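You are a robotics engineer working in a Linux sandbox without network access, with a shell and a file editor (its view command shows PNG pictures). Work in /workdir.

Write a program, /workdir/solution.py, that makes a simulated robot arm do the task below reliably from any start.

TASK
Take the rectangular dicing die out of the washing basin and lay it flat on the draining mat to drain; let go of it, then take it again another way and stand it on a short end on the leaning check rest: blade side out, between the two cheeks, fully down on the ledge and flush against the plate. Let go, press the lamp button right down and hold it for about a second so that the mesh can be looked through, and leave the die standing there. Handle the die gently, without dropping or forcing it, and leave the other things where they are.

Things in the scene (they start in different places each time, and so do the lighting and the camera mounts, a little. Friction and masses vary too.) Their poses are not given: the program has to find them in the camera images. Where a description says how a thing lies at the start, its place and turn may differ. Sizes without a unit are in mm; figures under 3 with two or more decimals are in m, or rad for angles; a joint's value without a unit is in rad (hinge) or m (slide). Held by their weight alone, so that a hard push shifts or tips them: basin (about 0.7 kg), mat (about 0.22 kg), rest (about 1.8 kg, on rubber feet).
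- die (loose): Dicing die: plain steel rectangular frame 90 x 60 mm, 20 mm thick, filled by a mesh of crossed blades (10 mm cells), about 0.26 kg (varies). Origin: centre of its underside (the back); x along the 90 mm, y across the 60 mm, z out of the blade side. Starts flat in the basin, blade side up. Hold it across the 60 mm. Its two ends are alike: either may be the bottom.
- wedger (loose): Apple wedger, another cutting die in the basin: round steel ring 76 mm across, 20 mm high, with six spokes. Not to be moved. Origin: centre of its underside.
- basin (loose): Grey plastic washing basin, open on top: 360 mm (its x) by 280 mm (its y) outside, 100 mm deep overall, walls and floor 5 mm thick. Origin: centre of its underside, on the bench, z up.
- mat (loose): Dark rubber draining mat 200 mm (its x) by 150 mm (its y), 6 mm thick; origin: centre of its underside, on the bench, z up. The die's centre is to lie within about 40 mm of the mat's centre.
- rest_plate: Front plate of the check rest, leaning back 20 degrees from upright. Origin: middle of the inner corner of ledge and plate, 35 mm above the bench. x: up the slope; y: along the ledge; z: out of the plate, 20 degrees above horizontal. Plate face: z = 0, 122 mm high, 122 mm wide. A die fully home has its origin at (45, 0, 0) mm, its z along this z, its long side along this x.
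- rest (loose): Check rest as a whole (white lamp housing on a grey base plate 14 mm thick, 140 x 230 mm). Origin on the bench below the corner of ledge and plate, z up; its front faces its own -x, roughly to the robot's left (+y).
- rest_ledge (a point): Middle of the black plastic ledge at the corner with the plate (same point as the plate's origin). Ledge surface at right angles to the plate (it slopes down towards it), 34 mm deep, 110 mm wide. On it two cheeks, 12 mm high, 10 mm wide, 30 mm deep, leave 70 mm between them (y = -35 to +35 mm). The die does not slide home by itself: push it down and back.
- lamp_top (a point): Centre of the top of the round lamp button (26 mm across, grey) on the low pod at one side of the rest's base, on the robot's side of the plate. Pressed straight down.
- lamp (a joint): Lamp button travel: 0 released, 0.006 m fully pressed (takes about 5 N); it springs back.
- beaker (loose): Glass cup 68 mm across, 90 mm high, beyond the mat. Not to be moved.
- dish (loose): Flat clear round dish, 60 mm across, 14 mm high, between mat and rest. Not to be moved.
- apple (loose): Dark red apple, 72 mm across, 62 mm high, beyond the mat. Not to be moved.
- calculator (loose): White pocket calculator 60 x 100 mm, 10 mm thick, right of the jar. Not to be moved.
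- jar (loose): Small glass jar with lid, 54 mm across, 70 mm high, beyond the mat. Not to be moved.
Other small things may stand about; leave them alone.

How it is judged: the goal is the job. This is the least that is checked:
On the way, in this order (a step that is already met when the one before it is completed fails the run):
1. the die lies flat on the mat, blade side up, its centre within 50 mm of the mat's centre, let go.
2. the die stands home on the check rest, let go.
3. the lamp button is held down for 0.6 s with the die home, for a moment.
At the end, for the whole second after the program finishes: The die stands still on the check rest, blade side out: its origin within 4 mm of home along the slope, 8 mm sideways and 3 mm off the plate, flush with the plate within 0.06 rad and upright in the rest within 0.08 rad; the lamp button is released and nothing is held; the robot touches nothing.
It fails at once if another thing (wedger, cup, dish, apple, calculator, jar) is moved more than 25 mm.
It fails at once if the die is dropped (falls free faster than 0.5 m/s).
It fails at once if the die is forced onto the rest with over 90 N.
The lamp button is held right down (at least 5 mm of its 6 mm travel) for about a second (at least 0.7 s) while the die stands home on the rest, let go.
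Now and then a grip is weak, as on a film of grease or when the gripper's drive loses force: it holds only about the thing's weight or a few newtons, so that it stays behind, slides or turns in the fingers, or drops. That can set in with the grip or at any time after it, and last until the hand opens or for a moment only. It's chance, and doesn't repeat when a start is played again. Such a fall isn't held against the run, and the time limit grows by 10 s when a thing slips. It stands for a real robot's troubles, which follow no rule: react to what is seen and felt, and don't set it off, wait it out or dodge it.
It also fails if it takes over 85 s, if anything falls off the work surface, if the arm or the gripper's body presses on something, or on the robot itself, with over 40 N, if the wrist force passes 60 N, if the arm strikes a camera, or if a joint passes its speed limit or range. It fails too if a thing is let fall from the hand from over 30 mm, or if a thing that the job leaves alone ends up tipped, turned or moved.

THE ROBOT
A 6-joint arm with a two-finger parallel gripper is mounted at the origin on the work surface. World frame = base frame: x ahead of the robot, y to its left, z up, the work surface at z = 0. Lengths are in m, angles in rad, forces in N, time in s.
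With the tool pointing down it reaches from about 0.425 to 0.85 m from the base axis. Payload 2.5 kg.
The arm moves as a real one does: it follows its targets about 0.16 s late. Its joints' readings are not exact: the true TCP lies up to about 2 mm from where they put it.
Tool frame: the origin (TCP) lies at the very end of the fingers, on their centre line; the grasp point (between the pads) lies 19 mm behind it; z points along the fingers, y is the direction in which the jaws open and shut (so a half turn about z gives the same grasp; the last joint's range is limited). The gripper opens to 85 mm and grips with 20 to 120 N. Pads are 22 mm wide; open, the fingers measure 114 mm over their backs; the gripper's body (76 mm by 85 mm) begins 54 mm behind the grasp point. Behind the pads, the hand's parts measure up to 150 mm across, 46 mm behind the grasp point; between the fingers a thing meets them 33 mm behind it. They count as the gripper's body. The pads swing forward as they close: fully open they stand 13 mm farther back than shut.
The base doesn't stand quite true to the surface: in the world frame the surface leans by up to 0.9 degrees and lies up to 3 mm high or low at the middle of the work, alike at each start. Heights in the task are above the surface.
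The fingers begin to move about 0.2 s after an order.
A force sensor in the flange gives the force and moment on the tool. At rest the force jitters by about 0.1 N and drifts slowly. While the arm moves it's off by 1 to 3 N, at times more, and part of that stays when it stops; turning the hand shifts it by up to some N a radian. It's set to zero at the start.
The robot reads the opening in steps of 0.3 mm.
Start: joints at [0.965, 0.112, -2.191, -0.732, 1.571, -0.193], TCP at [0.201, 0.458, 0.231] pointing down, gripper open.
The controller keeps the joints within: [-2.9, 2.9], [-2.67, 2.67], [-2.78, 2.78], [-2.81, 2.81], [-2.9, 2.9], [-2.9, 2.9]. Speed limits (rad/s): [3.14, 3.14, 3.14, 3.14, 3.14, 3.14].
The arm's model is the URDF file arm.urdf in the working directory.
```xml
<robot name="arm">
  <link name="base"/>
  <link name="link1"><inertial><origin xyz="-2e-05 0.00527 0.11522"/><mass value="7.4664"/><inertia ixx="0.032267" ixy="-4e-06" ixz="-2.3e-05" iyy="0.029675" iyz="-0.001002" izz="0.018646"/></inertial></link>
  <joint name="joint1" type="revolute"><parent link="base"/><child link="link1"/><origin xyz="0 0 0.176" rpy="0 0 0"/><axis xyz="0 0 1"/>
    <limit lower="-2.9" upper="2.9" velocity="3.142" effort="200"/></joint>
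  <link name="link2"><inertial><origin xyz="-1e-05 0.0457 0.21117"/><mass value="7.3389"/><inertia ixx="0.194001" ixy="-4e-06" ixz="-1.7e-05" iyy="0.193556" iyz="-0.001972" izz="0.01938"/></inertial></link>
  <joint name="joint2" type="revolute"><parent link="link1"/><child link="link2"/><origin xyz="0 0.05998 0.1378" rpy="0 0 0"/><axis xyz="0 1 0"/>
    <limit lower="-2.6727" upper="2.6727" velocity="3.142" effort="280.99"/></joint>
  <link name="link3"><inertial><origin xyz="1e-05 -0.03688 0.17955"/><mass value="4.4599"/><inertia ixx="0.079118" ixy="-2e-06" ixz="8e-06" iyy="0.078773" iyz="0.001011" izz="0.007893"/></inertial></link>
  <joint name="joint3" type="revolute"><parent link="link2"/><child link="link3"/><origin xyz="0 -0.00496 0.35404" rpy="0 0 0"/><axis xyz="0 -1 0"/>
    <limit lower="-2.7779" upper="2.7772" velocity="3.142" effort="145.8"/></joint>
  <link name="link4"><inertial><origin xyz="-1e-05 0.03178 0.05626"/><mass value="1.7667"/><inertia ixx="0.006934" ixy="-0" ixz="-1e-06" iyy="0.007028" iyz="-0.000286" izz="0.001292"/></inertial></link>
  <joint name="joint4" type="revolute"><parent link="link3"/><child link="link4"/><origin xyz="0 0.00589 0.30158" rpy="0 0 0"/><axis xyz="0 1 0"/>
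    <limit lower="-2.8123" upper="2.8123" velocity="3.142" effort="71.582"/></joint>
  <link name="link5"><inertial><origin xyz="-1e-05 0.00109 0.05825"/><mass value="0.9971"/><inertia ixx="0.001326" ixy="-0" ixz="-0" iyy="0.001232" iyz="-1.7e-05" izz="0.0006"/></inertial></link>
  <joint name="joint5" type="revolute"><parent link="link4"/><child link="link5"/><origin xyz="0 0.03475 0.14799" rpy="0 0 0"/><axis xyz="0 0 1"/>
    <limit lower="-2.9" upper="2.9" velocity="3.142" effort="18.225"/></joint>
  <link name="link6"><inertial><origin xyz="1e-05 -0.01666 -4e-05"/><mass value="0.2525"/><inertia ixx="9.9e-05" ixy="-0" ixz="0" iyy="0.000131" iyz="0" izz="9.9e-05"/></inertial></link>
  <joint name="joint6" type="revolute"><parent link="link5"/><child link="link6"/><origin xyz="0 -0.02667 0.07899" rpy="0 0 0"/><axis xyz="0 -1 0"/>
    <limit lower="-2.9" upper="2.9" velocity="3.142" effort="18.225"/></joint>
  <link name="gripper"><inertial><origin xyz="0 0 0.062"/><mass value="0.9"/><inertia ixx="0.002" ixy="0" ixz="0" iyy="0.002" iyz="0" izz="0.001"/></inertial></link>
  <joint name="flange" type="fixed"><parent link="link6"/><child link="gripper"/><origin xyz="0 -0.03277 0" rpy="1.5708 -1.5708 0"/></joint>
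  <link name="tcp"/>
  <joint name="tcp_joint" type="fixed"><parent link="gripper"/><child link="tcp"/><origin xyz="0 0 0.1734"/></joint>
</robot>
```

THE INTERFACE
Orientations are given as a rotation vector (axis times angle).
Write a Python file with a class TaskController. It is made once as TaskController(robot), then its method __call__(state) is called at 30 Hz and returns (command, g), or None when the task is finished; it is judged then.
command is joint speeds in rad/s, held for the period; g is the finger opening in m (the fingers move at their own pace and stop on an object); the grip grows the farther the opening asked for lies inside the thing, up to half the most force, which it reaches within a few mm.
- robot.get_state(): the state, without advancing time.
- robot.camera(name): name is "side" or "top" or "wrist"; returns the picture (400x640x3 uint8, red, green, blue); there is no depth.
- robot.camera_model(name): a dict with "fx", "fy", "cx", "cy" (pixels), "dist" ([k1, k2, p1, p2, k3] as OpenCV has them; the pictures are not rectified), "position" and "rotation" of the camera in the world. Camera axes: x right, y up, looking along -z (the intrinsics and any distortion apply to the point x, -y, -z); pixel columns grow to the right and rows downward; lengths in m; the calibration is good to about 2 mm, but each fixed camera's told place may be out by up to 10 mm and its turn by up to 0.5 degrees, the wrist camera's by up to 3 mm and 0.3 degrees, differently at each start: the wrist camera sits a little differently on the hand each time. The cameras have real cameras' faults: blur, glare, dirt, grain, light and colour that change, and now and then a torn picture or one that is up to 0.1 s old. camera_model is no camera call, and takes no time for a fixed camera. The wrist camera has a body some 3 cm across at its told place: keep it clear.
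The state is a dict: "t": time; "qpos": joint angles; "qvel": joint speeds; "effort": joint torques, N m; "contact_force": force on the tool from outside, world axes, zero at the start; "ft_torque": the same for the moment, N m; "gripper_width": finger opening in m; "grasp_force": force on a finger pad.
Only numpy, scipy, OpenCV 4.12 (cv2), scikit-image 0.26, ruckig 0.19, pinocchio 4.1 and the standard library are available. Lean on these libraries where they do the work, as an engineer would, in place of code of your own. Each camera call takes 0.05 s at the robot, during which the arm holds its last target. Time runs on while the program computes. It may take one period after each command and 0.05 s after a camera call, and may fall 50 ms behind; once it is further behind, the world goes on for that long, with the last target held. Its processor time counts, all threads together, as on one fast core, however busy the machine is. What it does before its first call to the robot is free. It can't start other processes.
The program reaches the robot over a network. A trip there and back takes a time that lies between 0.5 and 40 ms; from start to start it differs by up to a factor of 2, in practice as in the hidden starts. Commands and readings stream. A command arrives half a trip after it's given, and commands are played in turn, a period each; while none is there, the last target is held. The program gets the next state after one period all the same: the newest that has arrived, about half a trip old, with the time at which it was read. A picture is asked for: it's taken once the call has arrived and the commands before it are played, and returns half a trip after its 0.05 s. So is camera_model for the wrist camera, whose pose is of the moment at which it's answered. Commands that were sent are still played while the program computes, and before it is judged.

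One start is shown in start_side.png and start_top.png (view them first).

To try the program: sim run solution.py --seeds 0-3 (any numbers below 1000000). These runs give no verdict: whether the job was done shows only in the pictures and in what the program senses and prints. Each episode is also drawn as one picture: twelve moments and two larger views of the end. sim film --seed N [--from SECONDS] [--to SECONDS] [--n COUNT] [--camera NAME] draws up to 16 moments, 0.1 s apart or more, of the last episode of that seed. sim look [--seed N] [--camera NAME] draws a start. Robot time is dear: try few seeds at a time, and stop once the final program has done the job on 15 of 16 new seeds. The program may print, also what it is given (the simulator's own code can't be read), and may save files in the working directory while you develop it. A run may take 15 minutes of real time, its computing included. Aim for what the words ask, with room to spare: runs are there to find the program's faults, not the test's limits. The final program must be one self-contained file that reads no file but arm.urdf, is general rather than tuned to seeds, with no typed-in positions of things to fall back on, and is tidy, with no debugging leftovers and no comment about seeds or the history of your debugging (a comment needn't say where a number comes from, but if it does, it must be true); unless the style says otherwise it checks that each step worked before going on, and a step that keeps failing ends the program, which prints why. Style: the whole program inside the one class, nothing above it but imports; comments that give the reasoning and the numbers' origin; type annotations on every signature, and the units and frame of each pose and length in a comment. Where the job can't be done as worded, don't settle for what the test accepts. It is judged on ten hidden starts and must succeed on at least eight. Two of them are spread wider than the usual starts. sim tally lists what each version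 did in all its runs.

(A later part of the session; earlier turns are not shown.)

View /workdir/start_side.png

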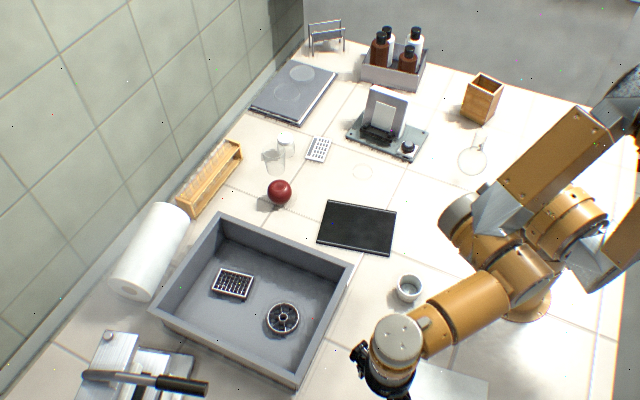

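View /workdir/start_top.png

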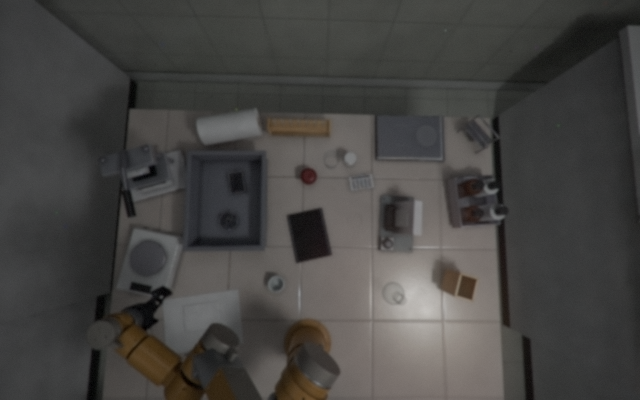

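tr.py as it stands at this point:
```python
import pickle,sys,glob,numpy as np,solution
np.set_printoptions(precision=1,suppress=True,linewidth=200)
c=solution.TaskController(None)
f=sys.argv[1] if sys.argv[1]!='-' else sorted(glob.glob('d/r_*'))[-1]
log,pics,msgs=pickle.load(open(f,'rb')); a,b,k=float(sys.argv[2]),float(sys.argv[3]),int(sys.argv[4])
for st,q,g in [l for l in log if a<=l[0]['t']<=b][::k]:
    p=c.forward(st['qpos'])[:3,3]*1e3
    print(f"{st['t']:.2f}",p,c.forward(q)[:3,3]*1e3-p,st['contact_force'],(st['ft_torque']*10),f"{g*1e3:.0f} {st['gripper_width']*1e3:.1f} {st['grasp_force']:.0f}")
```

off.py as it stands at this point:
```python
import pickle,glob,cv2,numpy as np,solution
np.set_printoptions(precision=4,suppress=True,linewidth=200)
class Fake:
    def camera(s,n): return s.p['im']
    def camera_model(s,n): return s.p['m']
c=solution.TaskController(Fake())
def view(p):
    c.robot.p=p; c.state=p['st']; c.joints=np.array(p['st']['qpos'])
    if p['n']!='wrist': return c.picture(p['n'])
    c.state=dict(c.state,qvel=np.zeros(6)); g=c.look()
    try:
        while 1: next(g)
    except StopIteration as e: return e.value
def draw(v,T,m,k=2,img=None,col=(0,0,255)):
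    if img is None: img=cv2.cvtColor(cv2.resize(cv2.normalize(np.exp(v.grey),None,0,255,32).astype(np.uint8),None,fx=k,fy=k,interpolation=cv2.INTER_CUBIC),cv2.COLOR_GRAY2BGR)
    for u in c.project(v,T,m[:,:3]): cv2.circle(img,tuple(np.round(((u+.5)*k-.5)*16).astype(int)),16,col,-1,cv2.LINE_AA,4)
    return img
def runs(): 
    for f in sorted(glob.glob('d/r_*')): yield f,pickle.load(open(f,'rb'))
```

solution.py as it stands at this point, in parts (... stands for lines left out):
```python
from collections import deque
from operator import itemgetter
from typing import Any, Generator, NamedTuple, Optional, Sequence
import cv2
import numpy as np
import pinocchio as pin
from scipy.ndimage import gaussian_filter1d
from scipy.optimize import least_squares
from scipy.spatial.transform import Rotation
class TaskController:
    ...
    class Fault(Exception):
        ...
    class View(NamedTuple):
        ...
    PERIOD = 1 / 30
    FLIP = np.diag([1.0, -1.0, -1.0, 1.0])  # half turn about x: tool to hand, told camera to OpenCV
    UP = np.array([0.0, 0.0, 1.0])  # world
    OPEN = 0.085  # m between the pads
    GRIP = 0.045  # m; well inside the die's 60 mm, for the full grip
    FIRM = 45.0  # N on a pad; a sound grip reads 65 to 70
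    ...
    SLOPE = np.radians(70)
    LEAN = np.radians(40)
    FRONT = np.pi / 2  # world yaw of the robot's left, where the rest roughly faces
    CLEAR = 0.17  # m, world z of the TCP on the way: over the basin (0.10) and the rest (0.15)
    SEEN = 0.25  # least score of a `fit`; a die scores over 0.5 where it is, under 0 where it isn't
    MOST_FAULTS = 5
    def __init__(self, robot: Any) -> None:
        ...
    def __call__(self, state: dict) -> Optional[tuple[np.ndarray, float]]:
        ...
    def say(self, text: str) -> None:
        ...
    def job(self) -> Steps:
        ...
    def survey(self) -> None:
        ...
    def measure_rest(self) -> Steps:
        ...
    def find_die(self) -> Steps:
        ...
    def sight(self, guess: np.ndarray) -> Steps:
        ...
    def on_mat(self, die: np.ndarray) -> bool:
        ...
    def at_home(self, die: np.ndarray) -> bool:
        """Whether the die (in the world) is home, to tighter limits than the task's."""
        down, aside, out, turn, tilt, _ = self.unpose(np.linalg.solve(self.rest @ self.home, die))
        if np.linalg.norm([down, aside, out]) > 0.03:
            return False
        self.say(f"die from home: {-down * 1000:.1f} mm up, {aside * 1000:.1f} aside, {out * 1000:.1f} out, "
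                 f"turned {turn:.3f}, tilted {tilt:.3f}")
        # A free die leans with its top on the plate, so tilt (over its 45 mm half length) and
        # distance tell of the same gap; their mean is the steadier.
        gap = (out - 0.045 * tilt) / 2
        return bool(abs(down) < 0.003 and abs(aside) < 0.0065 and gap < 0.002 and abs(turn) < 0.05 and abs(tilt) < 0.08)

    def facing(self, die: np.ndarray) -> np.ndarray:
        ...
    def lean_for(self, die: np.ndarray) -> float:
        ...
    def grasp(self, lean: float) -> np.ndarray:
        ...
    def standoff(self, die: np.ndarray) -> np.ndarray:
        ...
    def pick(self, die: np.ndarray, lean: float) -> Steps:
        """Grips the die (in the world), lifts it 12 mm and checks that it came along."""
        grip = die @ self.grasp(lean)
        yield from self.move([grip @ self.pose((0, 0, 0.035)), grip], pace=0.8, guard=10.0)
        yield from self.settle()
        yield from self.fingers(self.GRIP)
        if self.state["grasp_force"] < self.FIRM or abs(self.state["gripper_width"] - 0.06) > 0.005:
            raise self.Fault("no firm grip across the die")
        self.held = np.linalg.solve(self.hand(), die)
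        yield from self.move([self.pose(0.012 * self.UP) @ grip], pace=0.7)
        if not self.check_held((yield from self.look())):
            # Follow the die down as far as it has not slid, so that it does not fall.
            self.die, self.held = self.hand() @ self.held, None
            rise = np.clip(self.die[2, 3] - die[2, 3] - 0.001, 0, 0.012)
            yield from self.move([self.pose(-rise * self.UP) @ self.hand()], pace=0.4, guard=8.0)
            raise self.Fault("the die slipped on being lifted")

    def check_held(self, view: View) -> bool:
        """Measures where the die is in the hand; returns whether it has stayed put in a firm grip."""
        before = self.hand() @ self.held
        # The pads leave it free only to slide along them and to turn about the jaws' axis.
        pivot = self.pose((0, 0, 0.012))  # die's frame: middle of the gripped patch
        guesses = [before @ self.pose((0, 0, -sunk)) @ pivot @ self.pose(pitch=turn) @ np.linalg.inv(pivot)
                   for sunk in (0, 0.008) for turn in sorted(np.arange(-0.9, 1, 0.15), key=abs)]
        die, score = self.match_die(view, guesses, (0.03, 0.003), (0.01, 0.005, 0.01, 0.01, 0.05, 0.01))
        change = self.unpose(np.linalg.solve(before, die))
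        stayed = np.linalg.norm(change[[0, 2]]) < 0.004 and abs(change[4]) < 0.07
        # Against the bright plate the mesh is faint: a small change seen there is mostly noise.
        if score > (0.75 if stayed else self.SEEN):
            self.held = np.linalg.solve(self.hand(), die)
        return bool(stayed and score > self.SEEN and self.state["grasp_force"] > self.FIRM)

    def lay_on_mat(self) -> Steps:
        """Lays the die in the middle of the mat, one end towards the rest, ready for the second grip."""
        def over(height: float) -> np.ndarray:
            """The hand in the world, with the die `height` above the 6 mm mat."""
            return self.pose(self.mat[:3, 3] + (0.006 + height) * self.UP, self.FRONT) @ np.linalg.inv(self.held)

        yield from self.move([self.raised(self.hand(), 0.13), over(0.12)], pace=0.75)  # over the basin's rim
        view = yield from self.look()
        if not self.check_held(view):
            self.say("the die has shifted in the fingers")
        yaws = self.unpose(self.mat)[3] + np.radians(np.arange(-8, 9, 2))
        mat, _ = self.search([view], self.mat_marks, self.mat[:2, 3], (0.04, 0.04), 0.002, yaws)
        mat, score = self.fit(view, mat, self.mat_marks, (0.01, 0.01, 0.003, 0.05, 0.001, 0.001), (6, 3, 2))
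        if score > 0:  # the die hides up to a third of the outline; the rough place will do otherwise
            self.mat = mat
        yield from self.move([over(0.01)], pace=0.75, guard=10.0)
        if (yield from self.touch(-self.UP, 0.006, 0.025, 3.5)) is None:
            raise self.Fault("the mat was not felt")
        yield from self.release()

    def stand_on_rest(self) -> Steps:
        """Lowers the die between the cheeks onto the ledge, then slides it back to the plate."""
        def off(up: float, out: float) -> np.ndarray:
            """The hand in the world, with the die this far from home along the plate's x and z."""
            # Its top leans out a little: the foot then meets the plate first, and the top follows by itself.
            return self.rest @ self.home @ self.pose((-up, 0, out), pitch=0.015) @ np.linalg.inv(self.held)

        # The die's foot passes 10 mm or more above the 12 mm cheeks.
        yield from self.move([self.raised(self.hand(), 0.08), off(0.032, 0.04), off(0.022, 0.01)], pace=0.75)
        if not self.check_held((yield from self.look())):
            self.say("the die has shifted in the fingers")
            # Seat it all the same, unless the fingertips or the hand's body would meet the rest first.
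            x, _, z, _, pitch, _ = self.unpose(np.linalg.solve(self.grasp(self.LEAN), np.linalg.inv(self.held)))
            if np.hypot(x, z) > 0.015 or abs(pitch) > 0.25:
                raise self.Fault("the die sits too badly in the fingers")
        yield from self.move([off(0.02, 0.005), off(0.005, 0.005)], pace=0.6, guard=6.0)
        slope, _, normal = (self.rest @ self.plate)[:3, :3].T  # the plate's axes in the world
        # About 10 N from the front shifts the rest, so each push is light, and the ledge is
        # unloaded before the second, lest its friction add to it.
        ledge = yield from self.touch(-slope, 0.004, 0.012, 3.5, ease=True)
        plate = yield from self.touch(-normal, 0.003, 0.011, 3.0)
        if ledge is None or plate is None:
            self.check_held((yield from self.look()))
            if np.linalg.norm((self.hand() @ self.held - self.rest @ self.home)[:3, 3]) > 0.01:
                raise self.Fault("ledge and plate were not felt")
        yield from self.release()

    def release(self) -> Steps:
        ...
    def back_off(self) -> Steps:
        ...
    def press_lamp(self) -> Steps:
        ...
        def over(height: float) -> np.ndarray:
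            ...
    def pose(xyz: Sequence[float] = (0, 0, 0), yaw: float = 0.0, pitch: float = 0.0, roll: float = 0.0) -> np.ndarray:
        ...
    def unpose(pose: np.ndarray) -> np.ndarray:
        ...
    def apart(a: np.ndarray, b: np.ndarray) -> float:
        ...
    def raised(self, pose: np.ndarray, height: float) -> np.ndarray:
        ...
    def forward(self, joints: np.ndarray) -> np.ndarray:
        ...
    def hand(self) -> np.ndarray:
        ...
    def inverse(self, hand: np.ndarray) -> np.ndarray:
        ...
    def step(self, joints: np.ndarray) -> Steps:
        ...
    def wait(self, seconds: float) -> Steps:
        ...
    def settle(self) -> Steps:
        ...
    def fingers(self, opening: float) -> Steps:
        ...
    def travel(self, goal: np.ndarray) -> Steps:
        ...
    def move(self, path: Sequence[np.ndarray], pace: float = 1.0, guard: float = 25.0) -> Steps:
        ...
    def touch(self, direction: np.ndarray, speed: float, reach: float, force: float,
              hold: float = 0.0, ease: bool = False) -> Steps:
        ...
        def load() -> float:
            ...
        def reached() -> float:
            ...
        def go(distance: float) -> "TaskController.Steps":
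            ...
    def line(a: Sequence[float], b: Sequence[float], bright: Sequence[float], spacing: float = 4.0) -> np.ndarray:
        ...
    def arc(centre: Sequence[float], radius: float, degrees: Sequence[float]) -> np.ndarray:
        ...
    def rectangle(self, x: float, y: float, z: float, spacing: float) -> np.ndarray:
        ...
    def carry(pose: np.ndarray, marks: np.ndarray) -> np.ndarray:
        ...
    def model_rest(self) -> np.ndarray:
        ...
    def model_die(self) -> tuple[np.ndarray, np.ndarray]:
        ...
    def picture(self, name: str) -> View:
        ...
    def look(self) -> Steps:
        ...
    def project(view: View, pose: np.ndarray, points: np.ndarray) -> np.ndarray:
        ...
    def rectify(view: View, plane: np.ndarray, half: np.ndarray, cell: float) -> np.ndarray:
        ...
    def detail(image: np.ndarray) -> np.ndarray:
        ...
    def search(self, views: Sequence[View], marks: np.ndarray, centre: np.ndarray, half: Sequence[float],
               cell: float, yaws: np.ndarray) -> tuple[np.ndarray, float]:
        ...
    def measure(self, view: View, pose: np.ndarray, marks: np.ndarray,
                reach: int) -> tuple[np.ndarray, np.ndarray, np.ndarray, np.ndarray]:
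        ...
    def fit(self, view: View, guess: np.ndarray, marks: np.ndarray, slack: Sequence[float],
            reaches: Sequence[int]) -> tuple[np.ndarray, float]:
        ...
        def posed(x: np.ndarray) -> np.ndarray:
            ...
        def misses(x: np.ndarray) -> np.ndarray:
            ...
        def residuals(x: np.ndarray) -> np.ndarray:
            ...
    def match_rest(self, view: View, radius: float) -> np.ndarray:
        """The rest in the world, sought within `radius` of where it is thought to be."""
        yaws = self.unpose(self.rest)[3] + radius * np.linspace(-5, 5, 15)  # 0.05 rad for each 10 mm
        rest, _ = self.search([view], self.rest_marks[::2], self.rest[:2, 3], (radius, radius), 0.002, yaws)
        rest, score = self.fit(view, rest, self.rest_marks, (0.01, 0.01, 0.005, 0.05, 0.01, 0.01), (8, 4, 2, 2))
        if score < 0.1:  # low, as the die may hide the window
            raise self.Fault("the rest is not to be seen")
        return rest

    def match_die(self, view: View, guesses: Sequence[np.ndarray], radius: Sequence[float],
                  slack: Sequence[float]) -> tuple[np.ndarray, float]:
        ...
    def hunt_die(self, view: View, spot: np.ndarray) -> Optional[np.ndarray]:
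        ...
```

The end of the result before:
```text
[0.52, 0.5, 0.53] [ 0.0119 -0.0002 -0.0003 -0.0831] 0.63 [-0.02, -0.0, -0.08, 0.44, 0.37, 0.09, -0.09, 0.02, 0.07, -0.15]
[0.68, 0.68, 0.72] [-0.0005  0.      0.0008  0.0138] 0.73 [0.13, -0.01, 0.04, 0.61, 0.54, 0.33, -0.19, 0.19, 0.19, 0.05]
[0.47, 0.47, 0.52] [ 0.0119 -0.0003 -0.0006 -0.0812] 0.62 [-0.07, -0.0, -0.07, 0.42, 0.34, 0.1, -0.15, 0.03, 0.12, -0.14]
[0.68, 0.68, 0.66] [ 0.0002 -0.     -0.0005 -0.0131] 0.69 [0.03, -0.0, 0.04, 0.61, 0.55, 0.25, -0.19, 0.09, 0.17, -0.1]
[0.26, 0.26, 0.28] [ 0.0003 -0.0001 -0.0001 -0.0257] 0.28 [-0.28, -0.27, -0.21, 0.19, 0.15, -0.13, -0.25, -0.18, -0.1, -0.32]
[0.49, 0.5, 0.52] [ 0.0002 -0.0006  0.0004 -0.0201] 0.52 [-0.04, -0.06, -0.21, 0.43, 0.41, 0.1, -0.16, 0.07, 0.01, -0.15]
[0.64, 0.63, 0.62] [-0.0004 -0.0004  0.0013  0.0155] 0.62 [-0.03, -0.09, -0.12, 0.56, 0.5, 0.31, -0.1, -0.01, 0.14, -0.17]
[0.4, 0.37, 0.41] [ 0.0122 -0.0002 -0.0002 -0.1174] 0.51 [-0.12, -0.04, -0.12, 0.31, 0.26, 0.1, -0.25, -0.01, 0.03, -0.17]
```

```bash
cd /workdir; python3 - <<'E'
s=open('solution.py').read()
old=s[s.index("        change = self.unpose(np.linalg.solve(before, die))"):s.index("    def lay_on_mat")]
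s=s.replace(old,'''        # Against the bright plate the mesh is faint and chance fits occur. So a new pose counts
        # only if it is clearly seen, or fits far better than the old one does.
        _, unchanged = self.fit(view, before, self.die_marks, (0.0005, 0.0005, 0.0005, 0.002, 0.003, 0.002), (1,))
        if score > 0.75 or score > max(self.SEEN, unchanged + 0.25):
            self.held = np.linalg.solve(self.hand(), die)
        change = self.unpose(np.linalg.solve(before, self.hand() @ self.held))
        stayed = np.linalg.norm(change[[0, 2]]) < 0.006 and abs(change[4]) < 0.1
        return bool(stayed and score > 0 and self.state["grasp_force"] > self.FIRM)

''')
s=s.replace("self.touch(-slope, 0.004, 0.012,","self.touch(-slope, 0.004, 0.02,")
s=s.replace("""        if not self.check_held((yield from self.look())):
            self.say("the die has shifted in the fingers")
            # Seat""","""        above = 0.004  # up the slope from home, where the creeping starts
        if not self.check_held((yield from self.look())):
            self.say("the die has shifted in the fingers")
            above = 0.008
            # Seat""").replace("off(0.005, 0.005)]","off(above, 0.005)]")
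s=s.replace("gap < 0.002 ","gap < 0.0013 ").replace("(0.01, 0.01, 0.005, 0.05, 0.01, 0.01), (8, 4, 2, 2)","(0.01, 0.01, 0.005, 0.05, 0.004, 0.004), (8, 4, 2, 2)")
open('solution.py','w').write(s)
E
cat > mkdrop.py <<'E'
import sys
name,cond=sys.argv[1:3]; dur=sys.argv[3] if len(sys.argv)>3 else 12
open(name,'w').write(open('dev.py').read()+f'''
Base=TaskController
class TaskController(Base):
    n=None; grips=0; was=False
    def __call__(s,st):
        out=super().__call__(st)
        h=s.held is not None; s.grips+=h and not s.was; s.was=h
        if out is None: return out
        p=s.hand()[:3,3]; home=(s.rest@s.home)[:3,3]; grips=s.grips; mat=s.mat[:3,3]; basin=s.basin[:3,3]
        if s.n is None and h and ({cond}): s.n={dur}; s.say('   TEST: loosening')
        if s.n: s.n-=1; return out[0],0.0615
        return out
''')
E
python3 mkdrop.py dropA.py "grips==1 and p[2]>0.04"; python3 mkdrop.py dropB.py "grips==2 and p[1]<mat[1]-0.02"; python3 mkdrop.py dropC.py "grips==2 and np.linalg.norm(p-home)<0.035"; sim run dropA.py --seeds 8; sim run dropB.py --seeds 9;  sim run dropC.py --seeds 10
```

```text
seed 8: ran (56.86 s, 1.64 s of it while the program computed)
  peaks (forces smoothed over 0.04 s; joint_speed as a share of its limit): {'wrist_N': 18.2, 'joint_speed': 0.7}
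  printed:
    [ 3.2 s]    rest [ 0.4843 -0.3371 -0.0025 -1.3421 -0.0033  0.0158] 0.12
    [ 4.5 s] the rest is not to be seen; trying again
    [ 6.3 s]    rest [ 0.4858 -0.3415  0.0033 -1.4142 -0.0013 -0.0004] 0.60
    [ 7.5 s]    rest [ 0.4847 -0.3412  0.0037 -1.4176 -0.0001 -0.0032] 0.64
    [ 9.8 s]    die [ 0.4309  0.2648  0.001   3.0139 -0.0132  0.0284] 1.00 n=36
    [12.2 s]    die [ 0.4295  0.2671  0.003  -0.1284 -0.0058 -0.0158] 1.00 n=9
    [15.0 s]    die [ 0.4289  0.2668  0.0148 -0.1278 -0.0006 -0.0182] 0.85 n=26
    [15.7 s]    TEST: loosening
    [16.5 s] the die slipped out of the fingers; trying again
    [19.7 s]    die [ 0.4336  0.3223  0.0009  2.8485  0.0112 -0.0011] 1.00 n=36
    [22.0 s]    die [ 0.4344  0.3236  0.0027  2.8514 -0.002   0.0019] 1.00 n=9
    [24.8 s]    die [ 0.4334  0.3231  0.0147  2.8514 -0.0026  0.0026] 0.78 n=26
    [27.6 s]    die [ 0.4749 -0.0303  0.1258  1.5707  0.006   0.0016] 0.87 n=26
    [30.8 s]    touch 0.00020112958637888423 [ 0.0002 -0.0002  0.0071  1.5545 -0.0058 -0.0014]
    [33.6 s]    die [ 0.4739 -0.0282  0.0034  1.5676  0.0143 -0.0081] 0.99 n=9
    [33.6 s] the die lies on the mat
    [36.4 s]    die [ 0.4736 -0.0276  0.0166  1.5673  0.0265 -0.0088] 0.79 n=26
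    [39.2 s]    die [ 0.4869 -0.3513  0.0942  1.7287  1.1583  0.0027] 0.74 n=26
    [42.3 s]    touch 6.386168586899887e-05 [ 0.0001 -0.      0.0049  0.0003  0.0148  0.0005]
    [44.2 s]    touch 0.00015207889744565072 [-0.001  -0.0002  0.0016  0.0001  0.0146 -0.0009]
    [46.2 s]    rest [ 0.484  -0.3391  0.0041 -1.407   0.0226 -0.0027] 0.33
    [46.2 s]    die [ 0.4874 -0.357   0.0798  1.7407  1.2227  0.018 ] 0.97 n=9
    [46.2 s] die from home: -0.9 mm up, -0.0 aside, -1.0 out, turned 0.003, tilted 0.001
    [52.5 s]    touch 0.006279626132498245 
    [52.5 s] lamp held down, 6.3 mm of travel felt
    [55.4 s]    rest [ 0.4835 -0.3401  0.0028 -1.4147  0.0285 -0.0069] 0.37
    [55.4 s]    die [ 0.4874 -0.3581  0.0788  1.7393  1.2112  0.0203] 0.92 n=9
    [55.4 s] die from home: -1.5 mm up, 0.2 aside, -2.4 out, turned 0.002, tilted -0.011
    [55.4 s] done
    d/r_1799219099.84.pkl
seed 8 drawn, picture: /workdir/pics/film_25_8.png
1 run
seed 9: ran (65.93 s, 1.55 s of it while the program computed)
  peaks (forces smoothed over 0.04 s; joint_speed as a share of its limit): {'wrist_N': 20.51, 'joint_speed': 0.73}
  printed:
    [ 3.5 s]    rest [ 0.468  -0.4107  0.0028 -1.7916 -0.0042 -0.0016] 0.82
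    [ 4.7 s]    rest [ 0.4672 -0.4096  0.0034 -1.7923 -0.0001 -0.0051] 0.86
    [ 7.2 s]    die [ 0.4807  0.2623  0.0029  0.5607 -0.0044 -0.0156] 1.00 n=36
    [ 9.0 s]    die [ 0.4785  0.2607  0.0017  0.5641  0.0174 -0.0211] 1.00 n=9
    [11.8 s]    die [ 0.4795  0.2592  0.0146  0.5654  0.0057 -0.0185] 0.80 n=26
    [14.3 s]    die [ 0.4949  0.0006  0.1263  1.5675 -0.0004  0.0082] 0.85 n=26
    [17.4 s]    touch 0.000317738551347424 [ 0.0003 -0.0002  0.0081  1.6316  0.0012 -0.0021]
    [20.2 s]    die [ 0.4855 -0.0046  0.0042  1.5701  0.0071 -0.0012] 1.00 n=9
    [20.2 s] the die lies on the mat
    [22.9 s]    die [ 0.4873 -0.0038  0.0164  1.5675  0.0175  0.0016] 0.87 n=26
    [24.1 s]    TEST: loosening
    [24.8 s] the die slipped out of the fingers; trying again
    [27.1 s]    rest [ 0.468  -0.4103  0.0027 -1.7924 -0.0064 -0.0021] 0.90
    [28.3 s]    rest [ 0.4672 -0.4097  0.0034 -1.7919 -0.0025 -0.0046] 0.84
    [29.9 s]    die [ 0.4729 -0.1862 -0.0012  1.1717 -0.006   0.0151] 0.79 n=36
    [31.7 s]    die [ 0.4736 -0.1872 -0.0006  1.1699  0.0097  0.001 ] 1.00 n=9
    [34.5 s]    die [ 0.475  -0.1878  0.0119  1.1685  0.0071 -0.0006] 0.87 n=26
    [36.7 s]    die [ 0.485  -0.0049  0.1242  1.5704 -0.0019  0.0039] 0.87 n=26
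    [39.7 s]    touch 0.000287638622177816 [ 0.0003  0.0003  0.0079  1.6316  0.0008 -0.0024]
    [42.5 s]    die [ 0.4855 -0.0038  0.0041  1.5714  0.0073 -0.001 ] 1.00 n=9
    [45.2 s]    die [ 0.4873 -0.0029  0.0164  1.5687  0.0174  0.0015] 0.87 n=26
    [48.1 s]    die [ 0.4655 -0.4216  0.1064  1.363   1.2554  0.0088] 0.46 n=26
    [51.1 s]    touch -2.160872553734613e-05 [-0.0002 -0.0001  0.0046 -0.0006  0.0159  0.0007]
    [53.3 s]    touch 7.996835636295274e-05 [-0.0008 -0.0002  0.0007 -0.0003  0.0143 -0.0006]
    [55.4 s]    rest [ 0.4671 -0.4094  0.0035 -1.7896  0.0016 -0.0009] 0.71
    [55.4 s]    die [ 0.464  -0.4253  0.0798  1.3672  1.2251  0.0221] 0.79 n=9
    [55.4 s] die from home: -0.6 mm up, 0.0 aside, -1.0 out, turned 0.002, tilted 0.001
    [61.5 s]    touch 0.006042017883165218 
    [61.5 s] lamp held down, 6.0 mm of travel felt
    [64.4 s]    rest [ 0.467  -0.4095  0.0037 -1.7902  0.0008 -0.0012] 0.67
    [64.4 s]    die [ 0.4638 -0.4257  0.0796  1.3702  1.2217  0.028 ] 0.81 n=9
    [64.4 s] die from home: -0.7 mm up, 0.2 aside, -1.5 out, turned 0.003, tilted -0.002
    [64.4 s] done
    d/r_1799219249.18.pkl
seed 9 drawn, picture: /workdir/pics/film_26_9.png
1 run
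seed 10: stopped at 85.00 s: out of time (85.0 s, 2.19 s of it while the program computed)
  peaks (forces smoothed over 0.04 s; joint_speed as a share of its limit): {'wrist_N': 20.85, 'joint_speed': 0.68}
  printed:
    [ 3.1 s]    rest [ 0.5847 -0.3454  0.0004 -1.8239 -0.0066 -0.0045] 0.87
    [ 4.2 s]    rest [ 0.5837 -0.3448  0.0013 -1.826  -0.0019 -0.0087] 0.87
    [ 6.7 s]    die [ 0.6342  0.262   0.0007  0.3787  0.006  -0.0164] 1.00 n=36
    [ 8.9 s]    die [ 0.6335  0.2634  0.      0.381  -0.0004 -0.0106] 1.00 n=9
    [11.7 s]    die [ 0.6323  0.2644  0.0108  0.3835  0.0072 -0.0116] 0.78 n=26
    [14.5 s]    die [ 0.4656 -0.0596  0.1273  1.5674 -0.0022  0.0023] 0.87 n=26
    [17.4 s]    touch 0.00020640880142394624 [-0.0002 -0.      0.0088  1.6515  0.0006 -0.0008]
    [20.2 s]    die [ 0.4622 -0.0667  0.0014  1.5761  0.008   0.0056] 1.00 n=9
    [20.2 s] the die lies on the mat
    [23.0 s]    die [ 0.461  -0.0662  0.0137  1.5815  0.0287  0.007 ] 0.87 n=26
    [25.4 s]    TEST: loosening
    [26.1 s]    die [ 0.5821 -0.3604  0.0777  1.3432  1.2152  0.0292] 0.27 n=26
    [26.1 s] the die has shifted in the fingers
    [26.1 s] the die sits too badly in the fingers; trying again
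    [29.3 s]    die [ 0.4617 -0.0695  0.1223  1.5672  0.0241  0.008 ] 1.00 n=26
    [32.5 s]    touch 0.00014194855321400524 [-0.0003  0.0005  0.0077  1.6561 -0.0019  0.0008]
    [35.8 s]    rest [ 0.5849 -0.345   0.0004 -1.8235 -0.0091 -0.0044] 0.87
    [37.0 s]    rest [ 0.5837 -0.345   0.0014 -1.8268 -0.0029 -0.0085] 0.82
    [39.3 s]    die [ 0.4633 -0.0661  0.0012  1.5694  0.0099  0.0053] 1.00 n=9
    [41.5 s] the hand met something; trying again
    [43.7 s]    die [ 0.4628 -0.0657  0.1205  1.5743  0.0043  0.0058] 0.76 n=26
    [46.6 s]    touch 0.0002644306163802346 [ 0.0001  0.0004  0.009   1.6934 -0.0003 -0.0001]
    [48.6 s]    die [ 0.4624 -0.0624  0.0014  1.5697  0.0081  0.0034] 1.00 n=9
    [50.9 s] the hand met something; trying again
    [53.0 s]    die [ 0.4621 -0.0628  0.1204  1.5745  0.0071  0.0042] 0.78 n=26
    [55.9 s]    touch 0.00022725684512919786 [ 0.0003  0.0003  0.0083  1.6477 -0.0002 -0.0006]
    [58.0 s]    die [ 0.464  -0.0742  0.0015  1.5694  0.0089  0.0044] 1.00 n=9
    [60.7 s]    die [ 0.4626 -0.0737  0.0136  1.5746  0.0266  0.006 ] 0.87 n=26
    [63.6 s]    die [ 0.5818 -0.3586  0.1008  1.3415  1.1135  0.0219] 0.18 n=26
    [66.7 s]    touch 2.7253567158742366e-05 [-0.0001 -0.0004  0.0048 -0.0013  0.0157  0.0004]
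    [68.6 s]    touch 0.00011502729085187532 [-0.001  -0.0003  0.0017 -0.0005  0.0145 -0.0006]
    [70.7 s]    rest [ 0.5837 -0.3445  0.002  -1.8242 -0.0026 -0.0056] 0.77
    [70.7 s]    die [ 0.5798 -0.3615  0.0762  1.3438  1.1997  0.0362] 0.46 n=9
    [70.7 s] die from home: -1.8 mm up, 0.2 aside, -2.5 out, turned 0.003, tilted -0.025
    [76.6 s]    touch 0.004530050931867896 
    [76.6 s] lamp held down, 4.5 mm of travel felt
    [79.8 s]    rest [ 0.5837 -0.3445  0.0022 -1.8239 -0.0024 -0.005 ] 0.72
    [79.8 s]    die [ 0.579  -0.3658  0.0986  1.4849  1.4613  0.1757] 0.35 n=9
    [79.8 s] die from home: 20.7 mm up, 0.1 aside, 1.0 out, turned 0.010, tilted 0.238
    [82.5 s]    die [ 0.5759 -0.3667  0.0834  1.3096  1.0337  0.0359] 0.16 n=26
    d/r_1799219416.09.pkl
    [84.1 s]    die [ 0.5852 -0.3412  0.0752  1.3146  0.8612  0.0025] 0.38 n=26
    [84.1 s] the die has shifted in the fingers
    [84.1 s] the die sits too badly in the fingers; trying again
seed 10 drawn, picture: /workdir/pics/film_27_10.png
1 run
```

```bash
cd /workdir; python3 tr.py d/r_1799219416.09.pkl 40.6 41.7 2;python3 tr.py d/r_1799219416.09.pkl 74 77 3; python3 - <<'E'
from off import *
def P(f,ts):
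    log,pics,msgs=pickle.load(open(f,'rb')); return [min(pics,key=lambda p:abs(p['st']['t']-t)) for t in ts]
ps=P('d/r_1799219416.09.pkl',(26,63.5,79.7))+P('d/r_1799219099.84.pkl',(3.1,4.4,46.1))
ims=[cv2.resize(cv2.normalize(p['im'][40:,120:500,::-1],None,0,255,32),None,fx=1.7,fy=1.7,interpolation=cv2.INTER_CUBIC) for p in ps]
cv2.imwrite('a.png',np.vstack([np.hstack(ims[i:i+3]) for i in (0,3)]))
E
```

View /workdir/a.png

```text
40.62 [463.5 -59.1   8.1] [-0.2  0.5 -0.1] [-0.4  0.   0.6] [-5.4 -0.  -0.3] 45 84.9 0
40.69 [463.4 -58.9   8. ] [-0.1  0.3 -0. ] [-0.5  0.2  0.7] [-5.2  0.  -0.1] 45 84.9 0
40.76 [463.3 -58.8   7.9] [0.  0.2 0.1] [-0.6 -0.2  0.8] [-5.3 -0.1 -0.3] 45 84.9 0
40.83 [463.2 -58.7   7.8] [0.1 0.1 0.2] [-0.7  0.4  0.5] [-5.4  0.1 -0.1] 45 81.6 0
40.89 [463.1 -58.6   7.7] [ 0.2 -0.   0.3] [-0.5 -0.3  0.4] [-5.  -0.1 -0.3] 45 72.8 0
40.96 [463.3 -58.4   7.8] [ 0.  -0.2  0.2] [ 0.7 -4.8 -1.6] [-10.5  -8.7  -7.4] 45 63.5 4
41.02 [464.  -59.1   8.5] [-0.7  0.5 -0.5] [-9.6 -5.8 19.7] [ 8.9 13.5 11.3] 45 58.7 69
41.09 [464.  -59.1   8.5] [-0.7  0.5 -0.5] [-7.4 -3.3 15.2] [ 7.6 11.1  9.6] 45 58.7 68
41.16 [464.  -59.1   8.5] [-0.7  0.5 -0.4] [-8.6 -3.6 18.5] [11.5 12.4 11.4] 45 58.7 68
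41.23 [464.  -59.1   8.5] [-0.7  0.5  2.3] [-8.3 -4.2 16.5] [ 9.4 11.8 10.5] 45 58.7 68
41.29 [464.  -59.1   8.5] [-0.7  0.5  7.3] [-8.5 -4.2 17.1] [ 9.  12.  10.4] 45 58.7 68
41.36 [464.  -59.1   8.6] [-0.6  0.5 10.9] [-0.5 -3.3  1.2] [-6.9 -1.  -0.5] 45 58.7 66
41.42 [462.1 -57.8   9.3] [0. 0. 0.] [-1.6  0.9 -3.4] [-9.2  0.8  0.4] 45 58.7 66
41.49 [461.7 -57.7  12.7] [0. 0. 0.] [-1.9  0.5 -2.8] [-8.5  1.5  1.1] 45 58.7 66
41.56 [463.9 -58.8  13.7] [-2.1  0.6 -0.5] [ 3.  -0.5 -1.1] [-9.1 -2.2 -1.5] 45 58.7 66
41.62 [461.1 -57.3  11.2] [ 0.7 -3.6  5.4] [-2.   0.2 -5.3] [-9.7  1.2  0.8] 45 58.7 66
41.69 [461.7 -57.4  11.9] [ 0.1 -9.4 11.9] [ 0.5 -0.6 -2.7] [-8.5 -0.5 -0.6] 45 58.7 66
74.00 [ 487.2 -296.7   53.7] [ 0.1 -0.1 -1.2] [3.  2.7 0.6] [-0.5  0.6 -0.2] 0 0.0 0
74.10 [ 487.1 -296.7   53.1] [ 0.1 -0.2 -1.1] [2.7 3.2 1.1] [-0.7  1.  -0.3] 0 0.0 0
74.20 [ 487.  -296.6   52.4] [ 0.2 -0.3 -1. ] [3.2 2.5 1. ] [-0.8  0.9 -0.1] 0 0.0 0
74.30 [ 487.1 -296.6   51.8] [ 0.2 -0.2 -1.1] [3.  2.3 0.3] [-0.7  0.7 -0.2] 0 0.0 0
74.40 [ 487.2 -296.8   51.4] [ 0.  -0.1 -1.2] [3.1 3.1 0.1] [-0.7  0.7 -0.2] 0 0.0 0
74.50 [ 487.3 -296.8   50.8] [-0.1 -0.  -1.3] [2.4 2.4 0.4] [-0.6  0.6 -0.1] 0 0.0 0
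74.60 [ 487.3 -296.8   50.2] [-0.1 -0.  -1.3] [ 3.3  2.4 -0.2] [-0.5  0.7 -0.1] 0 0.0 0
74.70 [ 487.4 -296.9   49.8] [-0.2  0.1 -1.5] [2.1 2.8 1.6] [ 0.9  2.6 -0.3] 0 -0.0 1
74.80 [ 487.4 -296.9   49.2] [-0.2  0.1 -1.5] [1.6 2.7 1.8] [ 1.2  3.  -0.2] 0 -0.0 1
74.90 [ 487.4 -296.9   48.6] [-0.2  0.1 -1.5] [1.1 2.8 1.6] [ 1.6  3.2 -0. ] 0 -0.0 1
75.00 [ 487.4 -296.9   48. ] [-0.1  0.1 -1.4] [1.4 2.9 2.6] [1.9 3.8 0.1] 0 -0.0 1
75.10 [ 487.4 -297.    47.4] [-0.2  0.1 -1.5] [0.5 2.9 3.2] [2.  4.3 0.1] 0 -0.0 1
75.20 [ 487.4 -297.    46.8] [-0.2  0.1 -1.4] [0.9 3.8 4. ] [ 2.1  4.9 -0.1] 0 -0.0 2
75.30 [ 487.4 -296.9   46.2] [-0.2  0.1 -1.4] [0.2 3.9 3.9] [ 2.5  5.4 -0.1] 0 -0.0 2
75.40 [ 487.4 -297.    45.6] [-0.2  0.1 -1.4] [-0.5  4.1  4.4] [ 2.6  5.8 -0.2] 0 -0.0 2
75.50 [ 487.4 -297.    45. ] [-0.2  0.1 -1.4] [-0.6  4.3  4.8] [ 2.7  6.3 -0.3] 0 -0.0 2
75.60 [ 487.4 -297.    44.4] [-0.2  0.1 -1.4] [-0.4  4.1  5.4] [ 3.   6.9 -0.2] 0 -0.0 2
75.70 [ 487.4 -297.    43.9] [-0.2  0.2 -1.6] [-2.   6.5  8.4] [ 6.1 10.6 -0.3] 0 -0.0 4
75.80 [ 487.5 -297.1   43.8] [-0.3  0.2  0.1] [-6.3  8.9 14.2] [12.3 18.7 -0.3] 0 -0.0 7
75.90 [ 487.6 -297.1   43.8] [-0.3  0.3  0.1] [-7.3  9.7 15.6] [13.7 20.8 -0.2] 0 -0.0 8
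76.00 [ 487.6 -297.1   43.8] [-0.3  0.3  0.1] [-6.9  9.7 15.4] [13.7 20.8 -0.3] 0 -0.0 8
76.10 [ 487.5 -297.1   43.7] [-0.3  0.3  0.1] [-7.3  9.8 15.4] [13.6 20.8 -0.3] 0 -0.0 8
76.20 [ 487.5 -297.1   43.8] [-0.3  0.3  0.1] [-7.6  9.9 15.5] [13.8 20.9 -0.3] 0 -0.0 8
76.30 [ 487.5 -297.1   43.7] [-0.3  0.3  0.1] [-7.4  9.9 15.7] [13.7 20.7 -0.3] 0 -0.0 8
76.40 [ 487.5 -297.1   43.8] [-0.3  0.3  0.1] [-7.6  9.8 15.6] [13.6 20.8 -0.3] 0 -0.0 8
76.50 [ 487.6 -297.1   43.8] [-0.3  0.3  0.1] [-7.5  9.6 15.4] [13.7 20.7 -0.4] 0 -0.0 8
76.60 [ 487.5 -297.1   43.7] [-0.3  0.2  0.1] [-7.1  9.8 15.6] [13.7 20.8 -0.3] 0 -0.0 8
76.70 [ 487.5 -297.1   43.7] [-0.3  0.3  3.9] [-7.5  9.9 15.4] [13.7 20.7 -0.4] 0 -0.0 8
76.80 [ 487.5 -297.1   43.8] [-0.1  0.2 23.1] [-4.9  8.1 11.5] [10.  16.  -0.3] 0 -0.0 6
76.90 [ 487.4 -296.9   47.3] [ 0.3  0.1 53. ] [2.7 2.3 1.5] [-0.6  0.8 -0.2] 0 -0.0 1
77.00 [ 486.5 -296.1   62.2] [ 1.5 -0.7 73.9] [ 2.8  2.3 -3.3] [-0.3  0.8 -0.1] 0 0.0 0
```

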